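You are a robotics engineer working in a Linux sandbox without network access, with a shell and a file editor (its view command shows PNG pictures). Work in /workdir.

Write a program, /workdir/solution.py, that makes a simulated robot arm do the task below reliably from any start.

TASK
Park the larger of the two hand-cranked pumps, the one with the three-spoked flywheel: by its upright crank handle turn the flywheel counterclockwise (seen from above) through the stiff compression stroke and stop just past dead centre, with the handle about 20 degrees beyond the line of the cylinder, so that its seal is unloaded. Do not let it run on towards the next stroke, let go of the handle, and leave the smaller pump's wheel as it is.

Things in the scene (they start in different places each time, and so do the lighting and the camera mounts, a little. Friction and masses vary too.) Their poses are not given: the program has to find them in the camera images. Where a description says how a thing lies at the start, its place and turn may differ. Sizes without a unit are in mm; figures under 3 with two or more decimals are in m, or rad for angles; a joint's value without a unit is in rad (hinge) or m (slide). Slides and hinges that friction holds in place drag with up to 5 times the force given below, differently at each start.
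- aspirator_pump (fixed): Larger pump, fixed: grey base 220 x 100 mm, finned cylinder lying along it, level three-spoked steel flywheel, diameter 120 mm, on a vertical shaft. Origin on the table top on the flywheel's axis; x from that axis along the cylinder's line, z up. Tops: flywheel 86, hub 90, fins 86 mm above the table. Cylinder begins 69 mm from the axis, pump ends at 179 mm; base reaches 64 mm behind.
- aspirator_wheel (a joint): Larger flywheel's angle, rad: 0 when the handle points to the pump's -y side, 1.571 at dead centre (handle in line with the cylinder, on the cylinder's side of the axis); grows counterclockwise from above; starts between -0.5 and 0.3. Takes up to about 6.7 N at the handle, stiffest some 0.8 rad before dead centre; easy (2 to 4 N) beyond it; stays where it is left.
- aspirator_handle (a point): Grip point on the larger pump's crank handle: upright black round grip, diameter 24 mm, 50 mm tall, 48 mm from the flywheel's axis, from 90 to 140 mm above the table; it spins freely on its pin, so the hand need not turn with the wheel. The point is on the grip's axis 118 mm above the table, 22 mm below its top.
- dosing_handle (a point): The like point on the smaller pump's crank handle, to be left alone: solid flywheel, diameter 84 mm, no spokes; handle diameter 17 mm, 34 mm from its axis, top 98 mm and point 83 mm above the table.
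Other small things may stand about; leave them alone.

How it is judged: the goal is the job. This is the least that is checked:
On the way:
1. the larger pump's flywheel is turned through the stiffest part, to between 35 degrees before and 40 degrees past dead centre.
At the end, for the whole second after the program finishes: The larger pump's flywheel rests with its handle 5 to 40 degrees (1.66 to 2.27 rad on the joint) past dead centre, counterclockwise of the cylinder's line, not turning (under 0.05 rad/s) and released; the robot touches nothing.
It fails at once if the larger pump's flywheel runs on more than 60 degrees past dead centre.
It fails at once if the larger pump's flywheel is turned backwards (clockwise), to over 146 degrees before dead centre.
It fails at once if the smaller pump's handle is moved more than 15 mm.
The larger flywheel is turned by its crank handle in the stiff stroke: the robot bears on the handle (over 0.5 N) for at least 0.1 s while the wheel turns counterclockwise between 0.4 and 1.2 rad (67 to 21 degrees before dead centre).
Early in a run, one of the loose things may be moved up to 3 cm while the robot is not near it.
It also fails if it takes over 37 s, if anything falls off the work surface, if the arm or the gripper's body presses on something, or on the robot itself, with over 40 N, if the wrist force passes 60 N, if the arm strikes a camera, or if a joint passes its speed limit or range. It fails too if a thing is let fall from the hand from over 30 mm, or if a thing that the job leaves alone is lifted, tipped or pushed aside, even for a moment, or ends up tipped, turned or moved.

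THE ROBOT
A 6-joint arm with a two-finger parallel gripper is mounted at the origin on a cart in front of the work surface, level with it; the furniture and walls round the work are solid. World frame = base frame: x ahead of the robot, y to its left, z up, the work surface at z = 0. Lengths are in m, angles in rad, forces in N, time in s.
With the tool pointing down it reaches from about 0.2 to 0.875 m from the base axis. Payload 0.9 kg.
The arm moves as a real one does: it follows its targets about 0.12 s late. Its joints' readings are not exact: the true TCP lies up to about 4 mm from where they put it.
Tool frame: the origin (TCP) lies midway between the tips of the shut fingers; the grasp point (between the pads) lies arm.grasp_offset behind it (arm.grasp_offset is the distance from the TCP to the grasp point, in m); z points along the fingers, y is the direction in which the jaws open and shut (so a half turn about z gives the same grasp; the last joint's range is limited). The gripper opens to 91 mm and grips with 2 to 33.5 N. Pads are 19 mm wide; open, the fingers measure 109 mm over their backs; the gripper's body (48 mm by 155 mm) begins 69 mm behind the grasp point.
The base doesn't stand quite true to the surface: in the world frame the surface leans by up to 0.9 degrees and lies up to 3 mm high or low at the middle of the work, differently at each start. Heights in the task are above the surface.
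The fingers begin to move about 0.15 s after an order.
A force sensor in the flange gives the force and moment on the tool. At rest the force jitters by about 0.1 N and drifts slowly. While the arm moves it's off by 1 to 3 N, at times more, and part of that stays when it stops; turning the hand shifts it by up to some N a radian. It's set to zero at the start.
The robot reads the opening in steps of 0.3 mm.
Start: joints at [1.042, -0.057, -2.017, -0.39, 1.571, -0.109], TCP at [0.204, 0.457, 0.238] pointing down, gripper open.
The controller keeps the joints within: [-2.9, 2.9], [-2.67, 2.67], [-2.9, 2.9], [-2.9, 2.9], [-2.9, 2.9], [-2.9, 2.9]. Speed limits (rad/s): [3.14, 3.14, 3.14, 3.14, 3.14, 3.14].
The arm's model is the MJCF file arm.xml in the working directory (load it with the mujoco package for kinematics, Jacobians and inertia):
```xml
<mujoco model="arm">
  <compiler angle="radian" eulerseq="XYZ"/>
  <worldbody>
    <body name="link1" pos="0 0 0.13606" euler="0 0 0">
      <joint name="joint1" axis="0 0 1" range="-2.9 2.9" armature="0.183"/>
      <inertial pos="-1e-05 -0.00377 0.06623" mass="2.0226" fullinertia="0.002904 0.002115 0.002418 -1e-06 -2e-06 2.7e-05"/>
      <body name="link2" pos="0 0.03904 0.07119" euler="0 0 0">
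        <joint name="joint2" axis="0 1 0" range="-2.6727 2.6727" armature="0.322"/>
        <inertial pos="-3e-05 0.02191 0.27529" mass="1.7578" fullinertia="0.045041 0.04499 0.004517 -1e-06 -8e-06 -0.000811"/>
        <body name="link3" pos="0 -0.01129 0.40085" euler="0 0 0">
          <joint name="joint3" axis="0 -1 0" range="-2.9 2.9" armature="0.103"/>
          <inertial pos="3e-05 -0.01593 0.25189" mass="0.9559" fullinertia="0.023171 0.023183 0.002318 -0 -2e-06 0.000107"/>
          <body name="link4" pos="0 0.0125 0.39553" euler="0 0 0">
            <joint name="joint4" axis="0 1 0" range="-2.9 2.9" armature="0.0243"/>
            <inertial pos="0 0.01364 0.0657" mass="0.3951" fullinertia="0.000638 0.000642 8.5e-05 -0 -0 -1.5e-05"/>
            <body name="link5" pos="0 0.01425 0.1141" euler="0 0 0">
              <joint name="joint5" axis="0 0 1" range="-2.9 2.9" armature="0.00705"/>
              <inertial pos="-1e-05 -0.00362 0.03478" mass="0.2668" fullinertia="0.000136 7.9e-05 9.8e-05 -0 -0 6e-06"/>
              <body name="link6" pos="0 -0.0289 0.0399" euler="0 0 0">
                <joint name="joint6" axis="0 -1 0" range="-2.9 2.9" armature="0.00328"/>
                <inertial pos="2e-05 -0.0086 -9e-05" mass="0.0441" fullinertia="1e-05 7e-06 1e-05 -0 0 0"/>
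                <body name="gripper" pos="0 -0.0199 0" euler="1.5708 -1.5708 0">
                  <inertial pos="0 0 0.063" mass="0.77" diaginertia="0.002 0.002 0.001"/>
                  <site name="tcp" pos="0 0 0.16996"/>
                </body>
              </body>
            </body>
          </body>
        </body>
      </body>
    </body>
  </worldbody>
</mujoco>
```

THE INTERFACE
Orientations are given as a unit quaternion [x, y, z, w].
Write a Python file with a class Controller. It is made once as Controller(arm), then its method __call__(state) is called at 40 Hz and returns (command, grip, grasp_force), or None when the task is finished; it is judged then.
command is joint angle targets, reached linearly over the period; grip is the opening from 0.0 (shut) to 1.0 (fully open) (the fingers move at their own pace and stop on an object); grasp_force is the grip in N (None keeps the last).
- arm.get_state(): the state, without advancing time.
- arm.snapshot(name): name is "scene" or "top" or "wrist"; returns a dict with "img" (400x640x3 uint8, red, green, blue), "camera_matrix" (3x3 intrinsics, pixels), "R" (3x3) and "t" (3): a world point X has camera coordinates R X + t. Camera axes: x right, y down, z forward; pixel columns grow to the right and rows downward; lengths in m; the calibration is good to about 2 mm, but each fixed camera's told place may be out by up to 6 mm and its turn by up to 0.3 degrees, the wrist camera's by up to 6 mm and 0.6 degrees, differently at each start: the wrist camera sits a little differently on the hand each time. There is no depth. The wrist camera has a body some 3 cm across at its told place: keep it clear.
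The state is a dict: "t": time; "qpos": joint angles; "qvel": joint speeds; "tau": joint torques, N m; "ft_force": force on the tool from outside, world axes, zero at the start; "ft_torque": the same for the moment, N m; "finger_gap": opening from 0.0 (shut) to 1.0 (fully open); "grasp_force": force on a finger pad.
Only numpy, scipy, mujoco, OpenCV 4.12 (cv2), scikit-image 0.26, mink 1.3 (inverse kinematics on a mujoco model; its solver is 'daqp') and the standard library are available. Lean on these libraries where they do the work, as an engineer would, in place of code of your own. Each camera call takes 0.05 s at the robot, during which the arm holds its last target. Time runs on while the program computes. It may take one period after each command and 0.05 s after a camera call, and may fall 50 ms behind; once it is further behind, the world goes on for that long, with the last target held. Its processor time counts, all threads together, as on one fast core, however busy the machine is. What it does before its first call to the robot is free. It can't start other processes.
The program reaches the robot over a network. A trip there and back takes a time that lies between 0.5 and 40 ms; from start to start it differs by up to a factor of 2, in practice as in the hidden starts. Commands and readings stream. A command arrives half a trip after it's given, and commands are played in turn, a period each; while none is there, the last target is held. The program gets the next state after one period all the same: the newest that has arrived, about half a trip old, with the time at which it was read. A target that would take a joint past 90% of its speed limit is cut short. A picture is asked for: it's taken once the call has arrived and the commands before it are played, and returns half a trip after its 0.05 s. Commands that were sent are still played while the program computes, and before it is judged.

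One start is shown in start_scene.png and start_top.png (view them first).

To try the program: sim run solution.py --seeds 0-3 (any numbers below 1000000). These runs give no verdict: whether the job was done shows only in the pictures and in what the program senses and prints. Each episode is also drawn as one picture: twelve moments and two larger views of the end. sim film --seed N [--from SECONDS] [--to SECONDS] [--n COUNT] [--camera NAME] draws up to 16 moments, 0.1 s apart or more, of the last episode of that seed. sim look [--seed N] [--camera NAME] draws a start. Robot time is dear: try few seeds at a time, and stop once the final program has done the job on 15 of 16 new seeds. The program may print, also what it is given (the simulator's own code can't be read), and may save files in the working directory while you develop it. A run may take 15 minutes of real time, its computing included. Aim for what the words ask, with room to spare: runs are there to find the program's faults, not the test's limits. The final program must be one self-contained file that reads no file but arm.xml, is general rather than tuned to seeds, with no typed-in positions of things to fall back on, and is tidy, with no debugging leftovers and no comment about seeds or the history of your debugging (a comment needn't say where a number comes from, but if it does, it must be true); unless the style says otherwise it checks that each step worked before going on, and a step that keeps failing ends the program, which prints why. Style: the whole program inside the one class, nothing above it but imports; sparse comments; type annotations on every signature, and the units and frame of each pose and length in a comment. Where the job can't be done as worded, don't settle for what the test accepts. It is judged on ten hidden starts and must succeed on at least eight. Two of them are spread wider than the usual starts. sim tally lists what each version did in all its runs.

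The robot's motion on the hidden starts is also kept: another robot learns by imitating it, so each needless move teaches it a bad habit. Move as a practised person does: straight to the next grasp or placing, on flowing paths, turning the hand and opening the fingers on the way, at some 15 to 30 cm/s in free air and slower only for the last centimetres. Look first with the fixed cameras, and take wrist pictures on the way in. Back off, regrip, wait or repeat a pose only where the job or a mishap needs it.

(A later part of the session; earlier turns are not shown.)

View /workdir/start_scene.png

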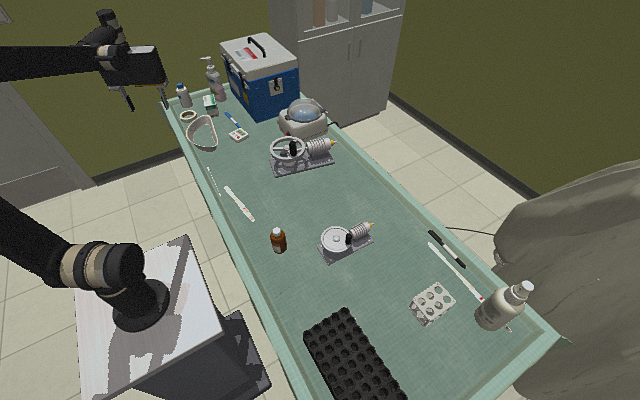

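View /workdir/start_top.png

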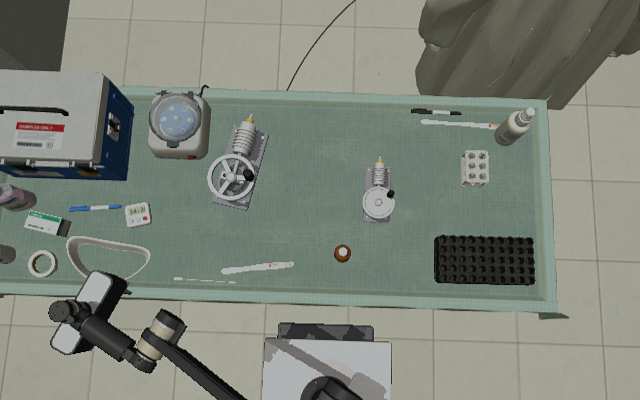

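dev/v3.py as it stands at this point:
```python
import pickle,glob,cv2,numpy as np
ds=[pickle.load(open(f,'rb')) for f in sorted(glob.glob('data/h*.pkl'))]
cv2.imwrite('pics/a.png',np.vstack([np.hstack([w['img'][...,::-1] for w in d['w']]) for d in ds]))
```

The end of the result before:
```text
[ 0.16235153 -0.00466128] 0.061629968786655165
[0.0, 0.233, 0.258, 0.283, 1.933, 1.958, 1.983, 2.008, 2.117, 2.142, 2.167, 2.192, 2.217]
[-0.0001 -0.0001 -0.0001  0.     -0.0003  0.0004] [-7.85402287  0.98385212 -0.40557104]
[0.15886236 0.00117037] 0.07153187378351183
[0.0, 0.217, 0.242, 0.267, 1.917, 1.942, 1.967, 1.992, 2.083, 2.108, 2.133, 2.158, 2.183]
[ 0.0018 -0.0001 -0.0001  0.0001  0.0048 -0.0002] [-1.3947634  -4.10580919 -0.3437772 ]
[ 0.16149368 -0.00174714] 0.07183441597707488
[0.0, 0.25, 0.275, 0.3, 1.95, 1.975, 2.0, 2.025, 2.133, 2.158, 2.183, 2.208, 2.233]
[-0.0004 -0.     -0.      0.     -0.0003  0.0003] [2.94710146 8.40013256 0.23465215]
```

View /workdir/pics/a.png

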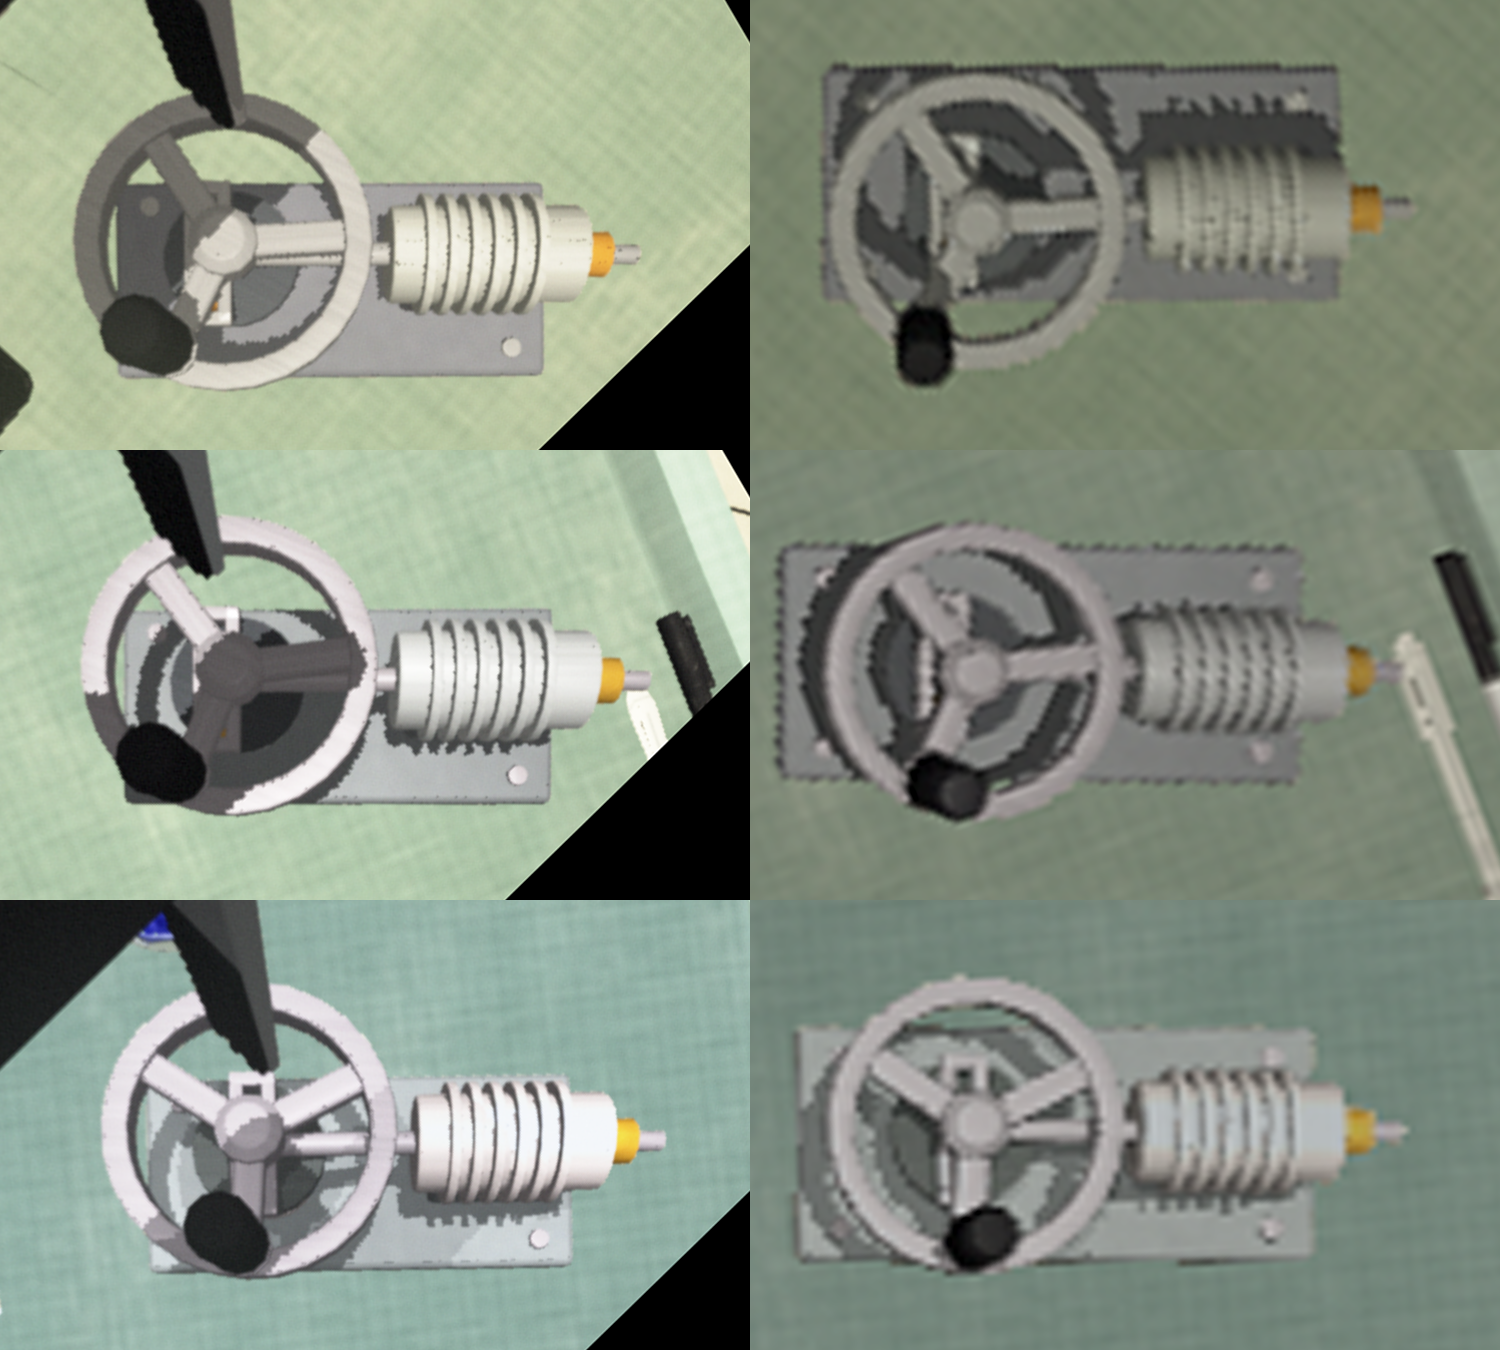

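```bash
cd /workdir; cat > dev/v5.py <<'E'
import pickle,glob,cv2,numpy as np, mujoco
fs=sorted(glob.glob('data/s*.pkl'))
m=mujoco.MjModel.from_xml_path('arm.xml');D=mujoco.MjData(m)
rows=[]
for f in fs:
    d=pickle.load(open(f,'rb'))
    D.qpos[:]=d['state']['qpos'];mujoco.mj_kinematics(m,D);R=D.site_xmat[0].reshape(3,3);p=D.site_xpos[0]
    w=d['wrist'];Rc=w['R']@R;t=w['R']@p+w['t'];r=[]
    for y in(-.0455,.0455):
        s=.0002
        H=w['camera_matrix']@np.c_[Rc[:,0],Rc[:,2],Rc[:,1]*y+t]@np.array([[s,0,-.03],[0,-s,.025],[0,0,1]])
        im=cv2.warpPerspective(w['img'][...,::-1],H,(300,400),flags=cv2.INTER_CUBIC|cv2.WARP_INVERSE_MAP)
        im=(255*(im/255)**.6).astype('u1');cv2.rectangle(im,(102,125),(198,300),(0,0,255));r.append(im)
    rows.append(np.hstack(r))
cv2.imwrite('pics/a.png',np.vstack([np.hstack(rows[i:i+2]) for i in range(0,8,2)]))
E
python dev/v5.py
```

View /workdir/pics/a.png

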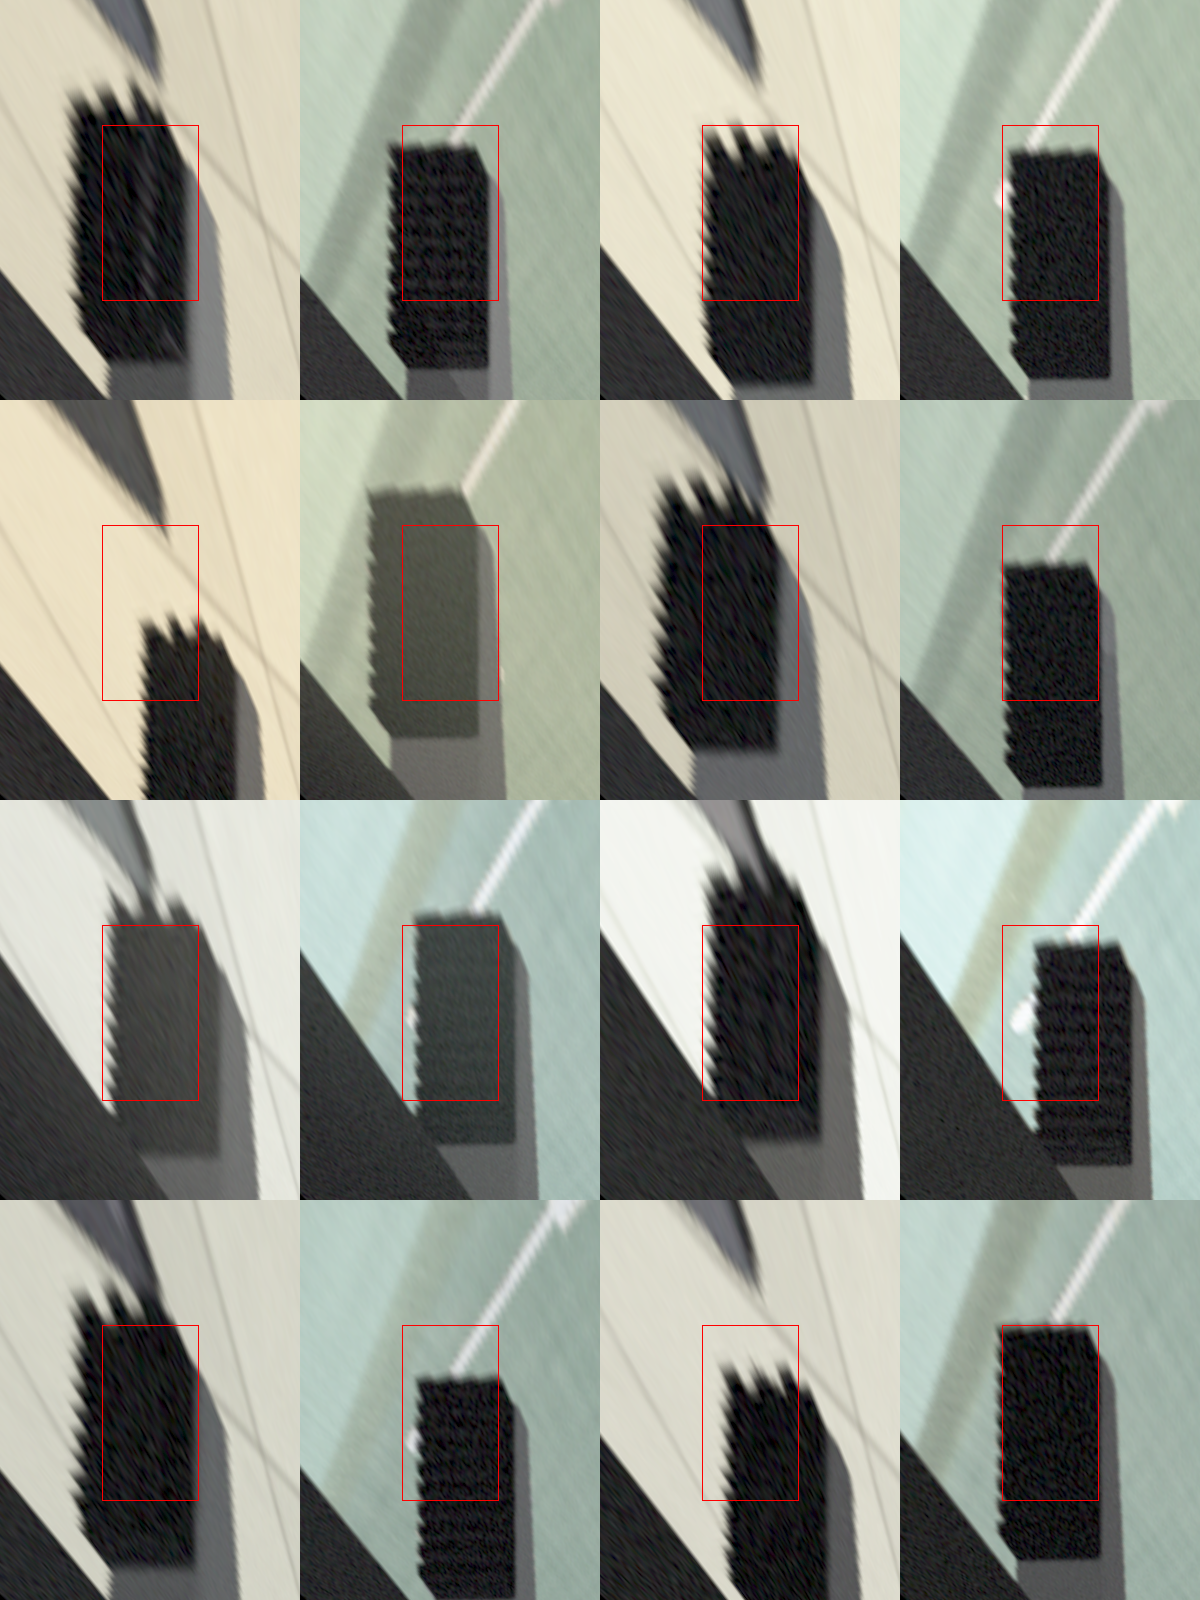

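```bash
cd /workdir; cat > solution.py <<'E'
from collections.abc import Callable, Generator, Iterator
from dataclasses import dataclass, replace
from typing import Any

import cv2
import mink
import mujoco
import numpy as np
from scipy.optimize import minimize
from skimage.feature import peak_local_max


class Controller:
    """Parks the larger pump's flywheel just past dead centre by its crank handle.

    Lengths are in m, angles in rad, forces in N and times in s, in the world frame
    unless noted. A hand pose is [x, y, z of the TCP, yaw of the tool's x axis],
    with the tool pointing down.
    """

    Command = tuple[np.ndarray, float, float]

    # Pump frame, m: origin on the table under the flywheel's axis, x along the cylinder.
    RIM_RADII, RIM_Z = (0.050, 0.060), 0.086
    CRANK_RADIUS = 0.048
    HANDLE_RADIUS, HANDLE_Z, GRIP_Z = 0.012, (0.092, 0.138), 0.118
    NOZZLE_X, NOZZLE_Z = 0.161, 0.063
    # Wheel angles, rad: 0 with the handle on the pump's -y side.
    STIFFEST = np.pi / 2 - 0.8
    PARKED, PARKED_TOLERANCE = np.radians(110), np.radians(8)
    # Tool frame, m.
    FULL_GAP, PAD_WIDTH, PAD_THICKNESS = 0.091, 0.019, 0.003
    LOOSE_GAP = 0.055
    HOVER_Z = 0.195  # m, TCP above the table

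    PERIOD = 0.025
    TRAVEL_SPEED, CRANK_SPEED = 0.28, 0.07  # m/s
    GRIP_FORCE, FORCE_LIMIT, FORCE_NOISE = 33.0, 45.0, 1.5
    GIVE = 0.0004  # m/s per N
    TRIES, LAST_START = 3, 25.0

    class Failure(Exception):
        """A step went wrong for good."""

    @dataclass
    class Pump:
        origin: np.ndarray  # m, world
        heading: float  # rad, world yaw of the cylinder's line
        wheel: float  # rad, wheel angle

    def __init__(self, arm: Any) -> None:
        self.arm = arm
        self.robot = mink.Configuration(mujoco.MjModel.from_xml_path("arm.xml"))
        self.task = mink.FrameTask("tcp", "site", position_cost=1.0, orientation_cost=1.0)
        self.state: dict = {}
        self.pose = np.zeros(4)  # hand pose now commanded
        self.moves: list[list[np.ndarray]] = []  # steps left of each overlapping move
        self.gap = self.FULL_GAP
        self.force_zero = np.zeros(3)
        self.camera_error = np.zeros(3)  # m, wrist camera frame
        self.script = self._run()

    def __call__(self, state: dict) -> Command | None:
        self.state = state
        try:
            return next(self.script, None)
        except self.Failure as failure:
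            print(f"Stopped: {failure}")
            return None

    # ---- The job ----

    def _run(self) -> Iterator[Command]:
        self.robot.update(self.state["qpos"])
        tool = self.robot.get_transform_frame_to_world("tcp", "site")
        self.pose = np.append(tool.translation(), tool.rotation().compute_yaw_radians())
        pump = self._find_pump()
        self._calibrate_wrist(tool)

        hover = np.append(self._grip_tcp(pump)[:2], [self.HOVER_Z, self._hand_yaw(pump)])
        distance = np.linalg.norm((hover - self.pose)[:3])
        self._move_to(hover, max(distance / self.TRAVEL_SPEED + 0.6, 1.6), ramp=0.6)
        yield from self._play(leave=0.25)
        pump = yield from self._look(pump)

        for _ in range(self.TRIES):
            if (yield from self._grip(pump)):
                yield from self._crank(pump)
            yield from self._let_go()
            pump = yield from self._look(pump)
            report = f"the handle is {np.degrees(pump.wheel) - 90:.1f} degrees past dead centre"
            if abs(pump.wheel - self.PARKED) < self.PARKED_TOLERANCE:
                print(f"Parked: {report}")
                return
            print(f"Not parked: {report}")
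            if self.state["t"] > self.LAST_START:
                break
        raise self.Failure("the flywheel could not be parked")

    def _look(self, guess: Pump) -> Generator[Command, None, Pump]:
        for _ in range(self.TRIES):
            pump = self._fit_pump(self._view("wrist"), guess, fit_height=True)
            if pump is not None:
                return pump
            yield from self._play()
            self._move_to(self.pose + [0, 0, 0.02, 0], 0.4)
            yield from self._play()
        raise self.Failure("the wrist camera cannot make out the flywheel and its handle")

    def _grip(self, pump: Pump) -> Generator[Command, None, bool]:
        """Comes down round the handle and closes on it."""
        goal = self._goal()
        tcp = self._grip_tcp(pump)
        if np.linalg.norm(tcp[:2] - goal[:2]) > 0.025:
            self._move_to(np.append(tcp[:2], goal[2:]), 0.7)
            yield from self._play(leave=0.2)
        self._move_to(np.append(tcp[:2], goal[2:]), 0.4)
        self._move_to(np.append(tcp, goal[3]), 1.0)
        self.gap = self.LOOSE_GAP
        start_force = self.state["ft_force"][2]
        while self.moves:
            yield self._step()
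            if self.state["ft_force"][2] - start_force > 10.0:
                print("The fingers met something on the way down")
                self.moves.clear()
                return False
            if self.moves and len(self.moves[-1]) * self.PERIOD < 0.15:
                self.gap = 0.0

        self.force_zero = self.state["ft_force"].copy()
        for _ in range(round(1.5 / self.PERIOD)):
            self.pose[:3] += self._give_way(self._force())
            yield self._step()
            if self.state["grasp_force"] > 0.7 * self.GRIP_FORCE:
                break
        if not self._holding():
            print("The fingers missed the handle")
            return False
        return True

    def _crank(self, pump: Pump) -> Iterator[Command]:
        """Leads the handle round its circle, giving way to radial and vertical force."""
        sweep = self.PARKED - pump.wheel
        axis = self.pose[:3] - self._crank_arm(pump.heading + pump.wheel)
        duration = abs(sweep) * self.CRANK_RADIUS / self.CRANK_SPEED + 0.5
        progress = np.append(self._ease(duration, ramp=0.5), np.ones(6))
        for wheel in pump.wheel + sweep * progress:
            force = self._force()
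            outward = (self._measured_tcp() - axis) * [1, 1, 0]
            outward /= np.linalg.norm(outward)
            axis += self._give_way(outward * (force @ outward) + [0, 0, force[2]])
            self.pose[:3] = axis + self._crank_arm(pump.heading + wheel)
            pump.wheel = wheel
            yield self._step()
            if np.linalg.norm(force) > self.FORCE_LIMIT or not self._holding():
                print("The wheel jammed" if self._holding() else "The handle slipped out")
                self.pose[:3] = self._measured_tcp()
                return

    def _let_go(self) -> Iterator[Command]:
        self.gap = self.LOOSE_GAP
        for _ in range(round(2.0 / self.PERIOD)):
            yield self._step()
            if self.state["finger_gap"] * self.FULL_GAP > 2 * self.HANDLE_RADIUS + 0.008:
                break
        else:
            raise self.Failure("the fingers do not open")
        self._move_to(np.append(self.pose[:2], [self.HOVER_Z, self.pose[3]]), 0.8)
        yield from self._play()

    def _crank_arm(self, turn: float) -> np.ndarray:
        """From the axis to the handle (m, world); turn is heading plus wheel angle."""
        return self.CRANK_RADIUS * np.array([np.sin(turn), -np.cos(turn), 0.0])

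    def _grip_tcp(self, pump: Pump) -> np.ndarray:
        """The TCP (m, world) with the handle between the pads."""
        height = self.GRIP_Z - self.arm.grasp_offset
        return pump.origin + self._crank_arm(pump.heading + pump.wheel) + [0, 0, height]

    def _hand_yaw(self, pump: Pump) -> float:
        """The yaw, nearest for the wrist, at which a pad pushes squarely in the stiff stroke."""
        swing = np.arctan2(pump.origin[1], pump.origin[0]) - np.arctan2(self.pose[1], self.pose[0])
        unturned = self.pose[3] + swing
        wanted = pump.heading + self.STIFFEST - np.pi / 2
        return unturned + self._wrap(2 * (wanted - unturned)) / 2

    # ---- Motion and touch ----

    def _ease(self, duration: float, ramp: float) -> np.ndarray:
        """Progress up to 1 at each period, with smooth ramps round a steady speed."""
        count = int(np.ceil(duration / self.PERIOD))
        times = (np.arange(count) + 0.5) * duration / count
        speed = 1 - np.cos(np.pi * np.minimum(np.minimum(times, duration - times) / ramp, 1))
        return np.cumsum(speed) / speed.sum()

    def _goal(self) -> np.ndarray:
        return self.pose + sum(step for move in self.moves for step in move)

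    def _move_to(self, goal: np.ndarray, duration: float, ramp: float | None = None) -> None:
        """Starts a move to a hand pose, blended with those still under way."""
        shares = np.diff(self._ease(duration, ramp or duration / 2), prepend=0.0)
        self.moves.append(list(np.outer(shares, goal - self._goal())))

    def _play(self, leave: float = 0.0) -> Iterator[Command]:
        while any(len(move) * self.PERIOD > leave for move in self.moves):
            yield self._step()

    def _step(self) -> Command:
        self.pose = self.pose + sum(move.pop(0) for move in self.moves)
        self.moves = [move for move in self.moves if move]
        rotation = mink.SO3.from_rpy_radians(np.pi, 0.0, self.pose[3])
        self.task.set_target(mink.SE3.from_rotation_and_translation(rotation, self.pose[:3]))
        for _ in range(2):
            velocity = mink.solve_ik(self.robot, [self.task], self.PERIOD, "daqp", damping=1e-6)
            self.robot.integrate_inplace(velocity, self.PERIOD)
        if np.linalg.norm(self.task.compute_error(self.robot)) > 0.005:
            raise self.Failure("the handle is out of reach")
        return self.robot.q, self.gap / self.FULL_GAP, self.GRIP_FORCE

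    def _measured_tcp(self) -> np.ndarray:
        commanded = self.robot.q
        self.robot.update(self.state["qpos"])
        tcp = self.robot.get_transform_frame_to_world("tcp", "site").translation()
        self.robot.update(commanded)
        return tcp

    def _force(self) -> np.ndarray:
        return self.state["ft_force"] - self.force_zero

    def _give_way(self, force: np.ndarray) -> np.ndarray:
        """One period's shift (m, world) along a force."""
        size = max(np.linalg.norm(force), self.FORCE_NOISE)
        return force * (1 - self.FORCE_NOISE / size) * self.GIVE * self.PERIOD

    def _holding(self) -> bool:
        return abs(self.state["finger_gap"] * self.FULL_GAP - 2 * self.HANDLE_RADIUS) < 0.006

    # ---- Vision ----

    def _view(self, name: str) -> dict:
        view = dict(self.arm.snapshot(name))
        if name == "wrist":
            view["t"] = view["t"] + self.camera_error
        view["log"] = cv2.GaussianBlur(np.log(view["img"].astype(np.float32) + 20), (0, 0), 0.8)
        return view

    def _find_pump(self) -> Pump:
        """Looks for a ring of the flywheel's size with a brass nozzle and a black handle."""
        for name in ("top", "top", "scene"):
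            view = self._view(name)
            for origin in self._rings(view):
                heading = self._nozzle_heading(view, origin, 0.0, np.pi)
                if heading is None:
                    continue
                pump = self._fit_pump(view, self.Pump(origin, heading, 0.0), fit_height=False)
                if pump is not None:
                    return pump
        raise self.Failure("the fixed cameras do not show the larger pump")

    def _rings(self, view: dict) -> list[np.ndarray]:
        """Points on the table (m, world) under bright rim-sized rings, best first."""
        cell = 0.002  # m
        x, y = np.meshgrid(np.arange(0.15, 0.9, cell), np.arange(-0.7, 0.7, cell))
        plane = np.stack([x, y, np.full_like(x, self.RIM_Z)], axis=-1)
        red = self._sample(view["log"], self._project(view, plane))[..., 0]
        off_rim = np.abs(np.hypot(*np.mgrid[-35:36, -35:36]) * cell - np.mean(self.RIM_RADII))
        on, beside = off_rim < 0.0035, np.abs(off_rim - 0.0105) < 0.003
        score = cv2.filter2D(red, -1, on / on.sum() - beside / beside.sum())
        peaks = peak_local_max(score, min_distance=10, num_peaks=25)
        return [plane[row, column] * [1, 1, 0] for row, column in peaks]

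    def _nozzle_heading(self, view: dict, origin: np.ndarray, guess: float, span: float) -> float | None:
        """The world yaw from the flywheel's axis to the brass nozzle, if that shows."""
        yaws = guess + np.arange(-span, span, 0.005)
        radii = self.NOZZLE_X + np.linspace(-0.005, 0.005, 5)[:, None, None]
        points = origin + radii * self._level(yaws) + [0, 0, self.NOZZLE_Z]
        colour = self._sample(view["log"], self._project(view, points))
        brass = (colour[..., :2].mean(axis=-1) - colour[..., 2]).mean(axis=0)
        brass -= np.median(brass)
        peak = brass.argmax()
        lit = brass > brass[peak] / 2
        near = np.abs(self._wrap(yaws - yaws[peak])) < 0.1
        if brass[peak] < 0.2 or lit[near].mean() > 0.8:
            return None
        offsets = self._wrap(yaws - yaws[peak])[lit & near]
        return yaws[peak] + np.average(offsets, weights=brass[lit & near])

    def _fit_pump(self, view: dict, guess: Pump, fit_height: bool) -> Pump | None:
        """Fits the outlines of the rim and the handle to a picture."""
        free = np.array([1, 1, fit_height])
        shifts = self._grid((0.018, 0.018, 0.0), 0.0015)
        origin = guess.origin + shifts[self._rim_score(view, guess.origin + shifts).argmax()]
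        origin = self._polish(lambda p: self._rim_score(view, p), origin, 0.0015 * free)
        turns = guess.heading + guess.wheel + np.arange(-np.pi, np.pi, 0.015)
        scores = self._handle_score(view, origin, turns)
        if self._rim_score(view, origin) < 0.45 or scores.max() < 0.45:
            return None
        heading = guess.heading
        if not fit_height:
            heading = self._nozzle_heading(view, origin, heading, 0.4)
            if heading is None:
                return None
        wheel = self._wrap(turns[scores.argmax()] - heading - np.pi / 2) + np.pi / 2
        return replace(guess, origin=origin, heading=heading, wheel=wheel)

    def _rim_score(self, view: dict, origins: np.ndarray) -> np.ndarray:
        """How well (0 to 1) the rim's two edges show for each pump origin (m, world)."""
        circle = self._level(np.linspace(0, 2 * np.pi, 49))
        rims = np.array([radius * circle + [0, 0, self.RIM_Z] for radius in self.RIM_RADII])
        step = self._edge_steps(view, origins[..., None, None, :] + rims)
        return np.tanh(np.linalg.norm(step, axis=-1) / 0.35).mean(axis=(-1, -2))

    def _handle_score(self, view: dict, origin: np.ndarray, turns: np.ndarray) -> np.ndarray:
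        """How well (up to 1) the dark handle's outline shows at each turn of the crank."""
        feet = origin + self.CRANK_RADIUS * self._level(turns - np.pi / 2)
        away = feet + view["R"].T @ view["t"]
        half = np.linspace(-np.pi / 2, np.pi / 2, 13)
        # The outline is the far half of the top and the near half of the foot.
        yaws = np.arctan2(away[:, 1], away[:, 0])[:, None] + np.r_[half, half + np.pi, half[0]]
        outline = feet[:, None] + self.HANDLE_RADIUS * self._level(yaws)
        outline[..., 2] += np.repeat(np.take(self.HANDLE_Z, [1, 0, 1]), [13, 13, 1])
        return np.tanh(self._edge_steps(view, outline).mean(axis=-1) / 0.5).mean(axis=-1)

    def _calibrate_wrist(self, tool: mink.SE3) -> None:
        """Finds the wrist camera's mounting error from the outlines of the open pads."""
        view = self._view("wrist")
        x, y, back = self.PAD_WIDTH / 2, self.FULL_GAP / 2, self.FULL_GAP / 2 + self.PAD_THICKNESS
        corners = np.array([[-x, y, -0.03], [-x, y, 0], [x, y, 0], [x, back, 0], [x, back, -0.03]])
        pad = np.concatenate([np.linspace(a, b, 6, endpoint=False) for a, b in zip(corners, corners[1:])])
        pads = np.array([pad, pad[::-1] * [1, -1, 1]])  # m, tool frame
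        pads = pads @ tool.rotation().as_matrix().T + tool.translation()

        def score(errors: np.ndarray) -> np.ndarray:
            step = self._edge_steps(view, pads + (errors @ view["R"])[..., None, None, :])
            return np.tanh(step.mean(axis=-1) / 0.5).mean(axis=(-1, -2))

        errors = self._grid((0.008, 0.008, 0.006), 0.001)
        error = self._polish(score, errors[score(errors).argmax()], np.full(3, 0.001))
        if score(error) > 0.4:
            self.camera_error = error
        else:
            print("The pads do not show clearly: using the wrist camera's told place")

    def _edge_steps(self, view: dict, lines: np.ndarray) -> np.ndarray:
        """Log colour outside less inside, across each piece of polylines (m, world).

        The inside is to the left of a line as the camera sees it.
        """
        pixels = self._project(view, lines)
        middle = (pixels[..., 1:, :] + pixels[..., :-1, :]) / 2
        across = np.diff(pixels, axis=-2)[..., ::-1] * [-1, 1]
        across *= 1.1 / (np.linalg.norm(across, axis=-1, keepdims=True) + 1e-9)
        return self._sample(view["log"], middle + across) - self._sample(view["log"], middle - across)

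    @staticmethod
    def _polish(score: Callable[[np.ndarray], np.ndarray], start: np.ndarray, steps: np.ndarray) -> np.ndarray:
        """Climbs to the score's nearest peak; a coordinate with a zero step stays put."""
        simplex = np.vstack([np.zeros(3), np.eye(3)])
        options = {"initial_simplex": simplex, "xatol": 0.05, "fatol": 1e-3, "maxfev": 120}
        best = minimize(lambda u: -score(start + u * steps), simplex[0], method="Nelder-Mead", options=options)
        return start + best.x * steps

    @staticmethod
    def _project(view: dict, points: np.ndarray) -> np.ndarray:
        rays = (points.reshape(-1, 3) @ view["R"].T + view["t"]) @ view["camera_matrix"].T
        return (rays[:, :2] / rays[:, 2:]).reshape(*points.shape[:-1], 2)

    @staticmethod
    def _sample(image: np.ndarray, pixels: np.ndarray) -> np.ndarray:
        rows = pixels.reshape(-1, pixels.shape[-2], 2).astype(np.float32)
        values = cv2.remap(image, rows, None, cv2.INTER_LINEAR, borderMode=cv2.BORDER_REPLICATE)
        return values.reshape(*pixels.shape[:-1], 3)

    @staticmethod
    def _grid(spans: tuple[float, float, float], step: float) -> np.ndarray:
        axes = [np.arange(-span, span + step / 2, step) for span in spans]
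        return np.stack(np.meshgrid(*axes), axis=-1).reshape(-1, 3)

    @staticmethod
    def _level(yaws: np.ndarray) -> np.ndarray:
        return np.stack([np.cos(yaws), np.sin(yaws), np.zeros_like(yaws)], axis=-1)

    @staticmethod
    def _wrap(angles: np.ndarray | float) -> np.ndarray | float:
        return (angles + np.pi) % (2 * np.pi) - np.pi
E
cat > dev/off.py <<'E'
import sys;sys.path.insert(0,'.')
import pickle,glob,cv2,numpy as np,time
from solution import Controller as C
np.set_printoptions(precision=4,suppress=True)
class A:
    grasp_offset=.0115
    def snapshot(s,n): return s.d[n]
def draw(c,v,p):
    im=cv2.resize(v['img'][...,::-1],None,fx=2,fy=2,interpolation=cv2.INTER_CUBIC);L=c._level(np.linspace(0,6.28,40))
    h=p.origin+c._crank_arm(p.heading+p.wheel)
    for P in [p.origin+r*L+[0,0,.086] for r in c.RIM_RADII]+[h+.012*L+[0,0,z] for z in c.HANDLE_Z]+[p.origin+np.linspace(0,.18,19)[:,None]*c._level(np.array(p.heading))+[0,0,.063]]:
        for u in c._project(v,P): cv2.circle(im,tuple(np.round(u*2+.5).astype(int).tolist()),1,(0,0,255),-1)
    u=(c._project(v,p.origin+[0,0,.086])*2).astype(int);return cv2.getRectSubPix(im,(500,500),(int(u[0]),int(u[1])))
def sc(c,v,p): return '%.2f %.2f'%(c._rim_score(v,p.origin),c._handle_score(v,p.origin,np.array([p.heading+p.wheel]))[0])
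ims=[]
for f in sorted(glob.glob(sys.argv[1])):
    a=A();a.d=d=pickle.load(open(f,'rb'));c=C(a);t=time.time();p=c._find_pump();t1=time.time()
    c.robot.update(d['state']['qpos']);c._calibrate_wrist(c.robot.get_transform_frame_to_world('tcp','site'));t2=time.time()
    print(p.origin,'%.3f %.3f'%(p.heading,p.wheel),sc(c,c._view('top'),p),'cam',c.camera_error*1e3,'%.2f %.2f'%(t1-t,t2-t1))
    v=c._view('scene');q=c._fit_pump(v,p,False)
    if q:print('    scene',(q.origin-p.origin)*1e3,'%.3f %.3f'%(q.heading-p.heading,q.wheel-p.wheel),sc(c,v,q))
    for w in d.get('w',[]):
        d['wrist']=w;t=time.time();v=c._view('wrist');q=c._fit_pump(v,p,True);t=time.time()-t
        if q is None: print('   none');continue
        h=c._nozzle_heading(v,q.origin,q.heading,.3)
        print('    wrist',(q.origin-p.origin)*1e3,'%.3f'%q.wheel,sc(c,v,q),h and round(h-p.heading,3),'%.3f'%t);ims.append(draw(c,v,q))
while len(ims)%3: ims.append(ims[0]*0)
if ims: cv2.imwrite('pics/a.png',np.vstack([np.hstack(ims[i:i+3]) for i in range(0,min(len(ims),12),3)]))
E
export OMP_NUM_THREADS=1 OPENBLAS_NUM_THREADS=1; python dev/off.py 'data/*.pkl'
```

View /workdir/pics/a.png

```text
The pads do not show clearly: using the wrist camera's told place
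[0.4912 0.0575 0.    ] -0.587 0.026 0.76 0.85 cam [0. 0. 0.] 0.13 0.06
    scene [-9.0821  2.3853  0.    ] -0.002 0.011 0.85 0.82
   none
   none
The pads do not show clearly: using the wrist camera's told place
[ 0.4641 -0.1507  0.    ] 0.723 -0.479 0.77 0.90 cam [0. 0. 0.] 0.11 0.06
    scene [ 6.0135 -8.132   0.    ] -0.010 0.019 0.76 0.88
   none
    wrist [ 2.299  -6.3548 -1.2065] -0.426 0.70 0.49 -0.008 0.041
The pads do not show clearly: using the wrist camera's told place
[ 0.5395 -0.1727  0.    ] -0.388 -0.404 0.76 0.87 cam [0. 0. 0.] 0.10 0.06
    scene [-0.8702  3.5813  0.    ] 0.000 -0.007 0.82 0.81
    wrist [ 4.4633  2.8324 -2.9167] -0.426 0.75 0.75 None 0.032
    wrist [ 3.0702  2.7307 -2.8955] -0.411 0.69 0.64 -0.0 0.037
The pads do not show clearly: using the wrist camera's told place
[0.4905 0.1527 0.    ] -0.109 -0.062 0.80 0.95 cam [0. 0. 0.] 0.10 0.06
    scene [2.0556 2.6253 0.    ] -0.002 0.025 0.87 0.82
    wrist [ 8.7944 -1.5324 -3.3499] -0.023 0.75 0.84 None 0.036
    wrist [ 8.1046 -2.0832 -3.0547] -0.023 0.70 0.61 0.018 0.035
The pads do not show clearly: using the wrist camera's told place
[0.4912 0.0575 0.    ] -0.587 0.026 0.76 0.85 cam [0. 0. 0.] 0.10 0.05
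    scene [-9.0821  2.3853  0.    ] -0.002 0.011 0.85 0.82
The pads do not show clearly: using the wrist camera's told place
[ 0.5395 -0.1727  0.    ] -0.388 -0.404 0.76 0.87 cam [0. 0. 0.] 0.10 0.04
    scene [-0.8702  3.5813  0.    ] 0.000 -0.007 0.82 0.81
The pads do not show clearly: using the wrist camera's told place
[ 0.4641 -0.1507  0.    ] 0.723 -0.479 0.77 0.90 cam [0. 0. 0.] 0.11 0.05
    scene [ 6.0135 -8.132   0.    ] -0.010 0.019 0.76 0.88
The pads do not show clearly: using the wrist camera's told place
[0.5108 0.1154 0.    ] -2.732 2.187 0.75 0.90 cam [0. 0. 0.] 0.13 0.06
    scene [-2.7985  6.4076  0.    ] 0.172 -0.149 0.75 0.70
The pads do not show clearly: using the wrist camera's told place
[0.4905 0.1527 0.    ] -0.109 -0.062 0.80 0.95 cam [0. 0. 0.] 0.14 0.06
    scene [2.0556 2.6253 0.    ] -0.002 0.025 0.87 0.82
The pads do not show clearly: using the wrist camera's told place
[ 0.4315 -0.0443  0.    ] -0.371 0.276 0.87 0.89 cam [0. 0. 0.] 0.14 0.06
    scene [ 2.5832 -1.8422  0.    ] 0.001 0.008 0.92 0.88
The pads do not show clearly: using the wrist camera's told place
[0.5584 0.0854 0.    ] -0.240 -0.400 0.85 0.74 cam [0. 0. 0.] 0.13 0.06
    scene [2.8637 8.581  0.    ] -0.020 0.028 0.89 0.80
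The pads do not show clearly: using the wrist camera's told place
[0.5414 0.0084 0.    ] -3.104 2.726 0.83 0.89 cam [0. 0. 0.] 0.13 0.06
    scene [-4.4301  0.7085  0.    ] 0.073 -0.065 0.89 0.79
```

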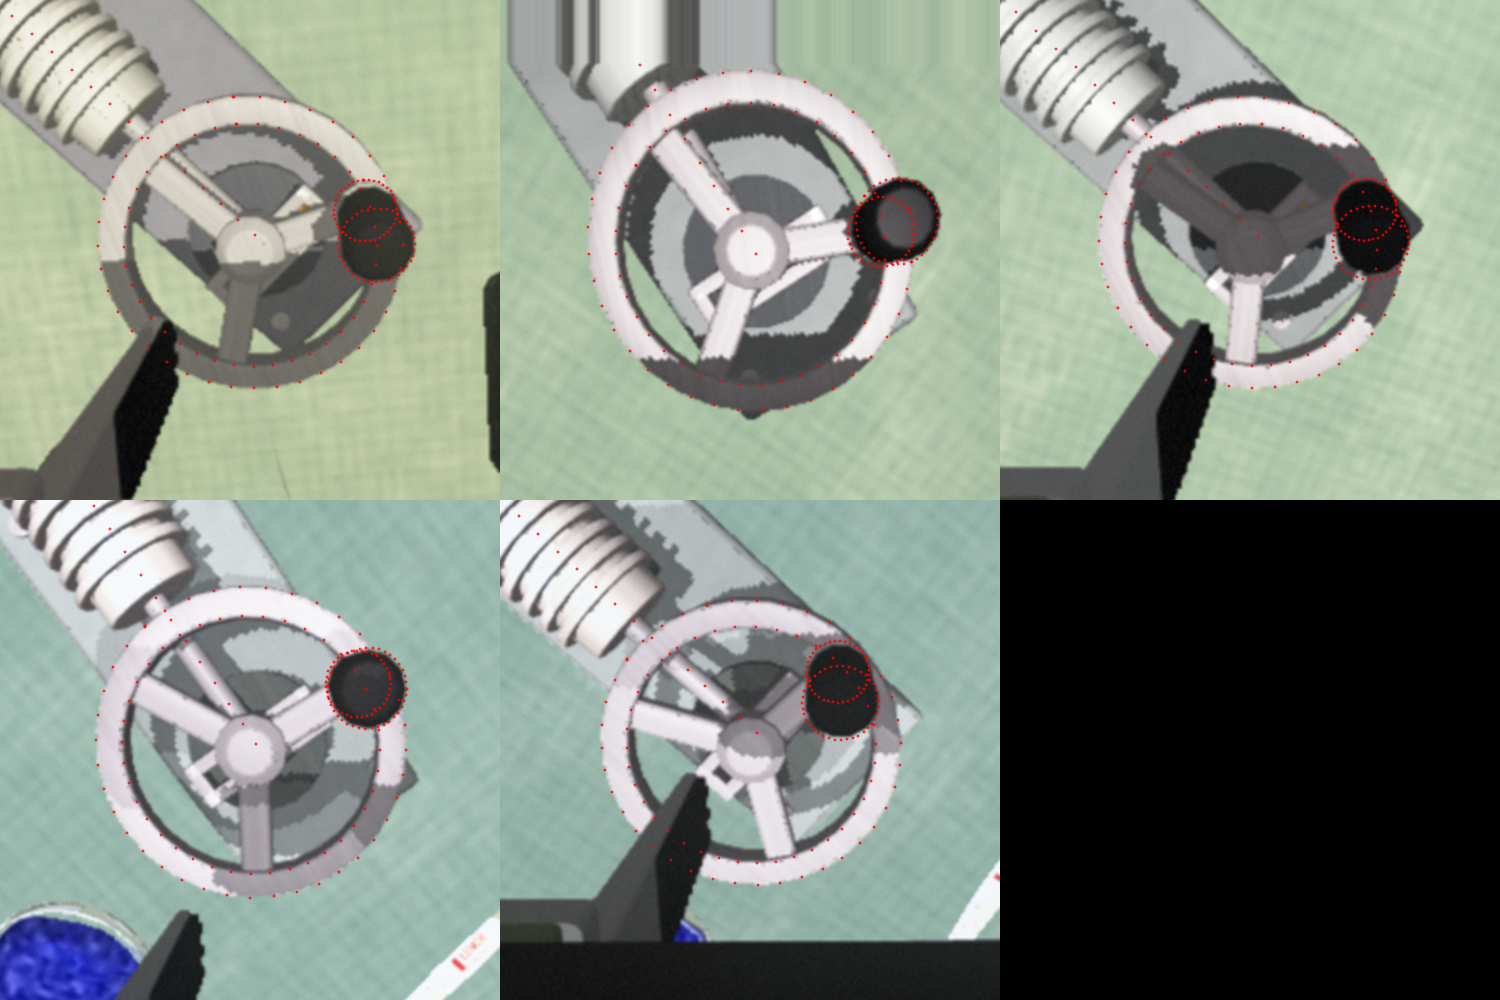

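```bash
cd /workdir; python - <<'E'
s=open('solution.py').read()
a=s.index('    def _find_pump');b=s.index('    def _rings')
s=s[:a]+'''    def _find_pump(self) -> Pump:
        """Looks for a ring of the flywheel's size with a black handle and a brass nozzle."""
        for name in ("top", "top", "scene"):
            view = self._view(name)
            for guess in self._rings(view):
                wheel = self._fit_wheel(view, guess, reach=0.004, fit_height=False)
                if wheel is None:
                    continue
                origin, turn = wheel
                heading = self._cylinder_heading(view, origin, turn)
                if heading is not None:
                    return self.Pump(origin, heading, turn - heading)
        raise self.Failure("the fixed cameras do not show the larger pump")

'''+s[b:]
a=s.index('    def _nozzle_heading');b=s.index('    def _rim_score')
s=s[:a]+'''    def _cylinder_heading(self, view: dict, origin: np.ndarray, turn: float) -> float | None:
        """The world yaw from the flywheel's axis to the brass nozzle, if that shows."""
        yaws = turn - np.arange(self.START_RANGE[0] - 0.4, self.START_RANGE[1] + 0.4, 0.005)
        radii = self.NOZZLE_X + np.linspace(-0.005, 0.005, 5)[:, None, None]
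        points = origin + radii * self._level(yaws) + [0, 0, self.NOZZLE_Z]
        colour = self._sample(view["img"].astype(np.float32), self._project(view, points))
        yellow = (colour[..., :2].min(axis=-1) - colour[..., 2]).mean(axis=0)
        yellow = (yellow - np.median(yellow)) / np.median(colour)
        peak = yellow.argmax()
        if yellow[peak] < 0.15:
            return None
        weights = np.maximum(yellow - yellow[peak] / 3, 0) * (np.abs(yaws - yaws[peak]) < 0.1)
        return np.average(yaws, weights=weights)

    def _fit_wheel(
        self, view: dict, guess: np.ndarray, reach: float, fit_height: bool
    ) -> tuple[np.ndarray, float] | None:
        """Fits the rim's and the handle's outlines within reach (m) of a guessed origin.

        Returns the pump's origin (m, world) and the crank's turn.
        """
        origins = guess + self._grid((reach, reach, 0.0), 0.0015)
        origin = origins[self._rim_score(view, origins).argmax()]
        steps = 0.0015 * np.array([1, 1, fit_height])
        origin = self._polish(lambda p: self._rim_score(view, p), origin, steps)
        turns = np.arange(-np.pi, np.pi, 0.015)
        scores = self._handle_score(view, origin, turns)
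        if self._rim_score(view, origin) < 0.45 or scores.max() < 0.4:
            return None
        return origin, turns[scores.argmax()]

'''+s[b:]
s=s.replace('''            pump = self._fit_pump(self._view("wrist"), guess, fit_height=True)
            if pump is not None:
                return pump
''','''            wheel = self._fit_wheel(self._view("wrist"), guess.origin, reach=0.021, fit_height=True)
            if wheel is not None:
                origin, turn = wheel
                angle = self.STIFFEST + self._wrap(turn - guess.heading - self.STIFFEST)
                return self.Pump(origin, guess.heading, angle)
''')
s=s.replace("    STIFFEST =","    START_RANGE = (-0.5, 0.3)\n    STIFFEST =").replace("dataclass, replace","dataclass")
s=s.replace("np.array([pad, pad[::-1] * [1, -1, 1]])","np.array([pad[::-1], pad * [1, -1, 1]])")
s=s.replace("def _edge_steps(self, view: dict, lines: np.ndarray)","def _edge_steps(self, view: dict, lines: np.ndarray, pixels_out: float = 1.1)").replace("across *= 1.1 /","across *= pixels_out /")
s=s.replace("self._edge_steps(view, outline).mean(axis=-1) / 0.5","self._edge_steps(view, outline, 1.8).mean(axis=-1) / 0.5")
open('solution.py','w').write(s)
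s=open('dev/off.py').read()
s=s.replace("ims=[]","""def fit(c,v,p,h):
    r=c._fit_wheel(v,p.origin,.021,h)
    if r is None: return None
    hd=p.heading if h else c._cylinder_heading(v,*r)
    return hd and c.Pump(r[0],hd,r[1]-hd)
ims=[]""").replace("c._fit_pump(v,","fit(c,v,").replace("c._nozzle_heading(v,q.origin,q.heading,.3)","c._cylinder_heading(v,q.origin,q.heading)")
open('dev/off.py','w').write(s)
E
export OMP_NUM_THREADS=1 OPENBLAS_NUM_THREADS=1; python dev/off.py 'data/*.pkl'
cat > dev/tune.py <<'E'
exec(open('dev/off.py').read().split('ims=[]')[0])
from scipy.optimize import minimize
V=[]
for f in sorted(glob.glob('data/h*.pkl'))[1:]:
    a=A();a.d=d=pickle.load(open(f,'rb'));c=C(a);p=c._find_pump()
    for w in d['w']:
        d['wrist']=w;v=c._view('wrist');q=fit(c,v,p,True)
        if q: V.append((v,q))
def f(x):
    c.HANDLE_RADIUS=x[0]*1e-3;c.HANDLE_Z=x[1:3]*1e-3;c.CRANK_RADIUS=x[3]*1e-3
    return -np.mean([c._handle_score(v,q.origin,q.heading+q.wheel+np.arange(-.1,.1,.005)).max() for v,q in V])
x=np.array([12,92,138,48.]);print(f(x));r=minimize(f,x,method='Nelder-Mead');print(r.x,r.fun)
E
python dev/tune.py
```

```text
[0.4913 0.0577 0.    ] -0.583 0.021 0.76 0.91 cam [ 1.01    5.4618 -1.361 ] 0.15 0.07
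    scene [-9.0699  2.1984  0.    ] 0.010 -0.010 0.85 0.92
   none
   none
[ 0.4642 -0.1507  0.    ] 0.715 -0.482 0.76 0.97 cam [-3.8845  3.6128 -2.5188] 0.09 0.06
    scene [ 5.9476 -8.2719  0.    ] -0.003 0.018 0.76 0.96
    wrist [  5.7998 -10.91    -4.1228] -0.437 0.66 0.60 0.016 0.043
    wrist [  4.6837 -10.4644  -4.7031] -0.467 0.70 0.61 -0.001 0.041
[ 0.5394 -0.1726  0.    ] -0.390 -0.397 0.76 0.93 cam [ 0.4078  1.6386 -5.1361] 0.09 0.06
    scene [-0.8056  3.5833  0.    ] 0.007 -0.037 0.82 0.91
    wrist [ 5.0593  2.7721 -8.3295] -0.412 0.75 0.88 None 0.042
    wrist [ 3.508   2.8581 -8.8101] -0.397 0.69 0.80 0.009 0.042
[0.4906 0.1529 0.    ] -0.109 -0.078 0.80 0.98 cam [ 0.2039 -1.262   0.6117] 0.09 0.06
    scene [1.9794 2.5172 0.    ] 0.007 0.023 0.87 0.88
    wrist [ 8.0935 -0.8044 -2.5044] -0.033 0.75 0.95 None 0.043
    wrist [ 7.5979 -1.3311 -2.0739] -0.033 0.70 0.83 0.019 0.046
[0.4913 0.0577 0.    ] -0.583 0.021 0.76 0.91 cam [ 1.0072  5.4083 -1.1664] 0.15 0.06
    scene [-9.0699  2.1984  0.    ] 0.010 -0.010 0.85 0.92
[ 0.5394 -0.1726  0.    ] -0.390 -0.397 0.76 0.93 cam [ 0.4356  1.5822 -5.0967] 0.09 0.05
    scene [-0.8056  3.5833  0.    ] 0.007 -0.037 0.82 0.91
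[ 0.4642 -0.1507  0.    ] 0.715 -0.482 0.76 0.97 cam [-3.8866  3.6342 -2.515 ] 0.09 0.05
    scene [ 5.9476 -8.2719  0.    ] -0.003 0.018 0.76 0.96
[0.5108 0.1155 0.    ] -0.788 0.242 0.75 0.96 cam [ 2.1383  4.7698 -3.0353] 0.09 0.04
    scene [-2.8409  6.4128  0.    ] -0.004 0.019 0.75 0.82
[0.4906 0.1529 0.    ] -0.109 -0.078 0.80 0.98 cam [ 0.1839 -1.2336  0.6658] 0.09 0.05
    scene [1.9794 2.5172 0.    ] 0.007 0.023 0.87 0.88
[ 0.4315 -0.0444  0.    ] -0.373 0.276 0.87 0.95 cam [ 1.6772 -3.2061 -1.8229] 0.09 0.05
    scene [ 2.5548 -1.6902  0.    ] 0.011 -0.011 0.92 0.95
[0.5585 0.0867 0.    ] -0.246 -0.390 0.85 0.82 cam [ 2.0844  2.6495 -6.6624] 0.09 0.04
    scene [2.7737 7.4392 0.    ] -0.007 0.007 0.89 0.89
[0.5413 0.0084 0.    ] -0.231 -0.150 0.83 0.94 cam [-1.3374  1.6277 -4.4437] 0.09 0.04
    scene [-4.4256  0.6057  0.    ] -0.004 0.019 0.89 0.88
-0.7786836
[ 11.79    97.2431 134.8443  48.6109] -0.9256644248962402
```

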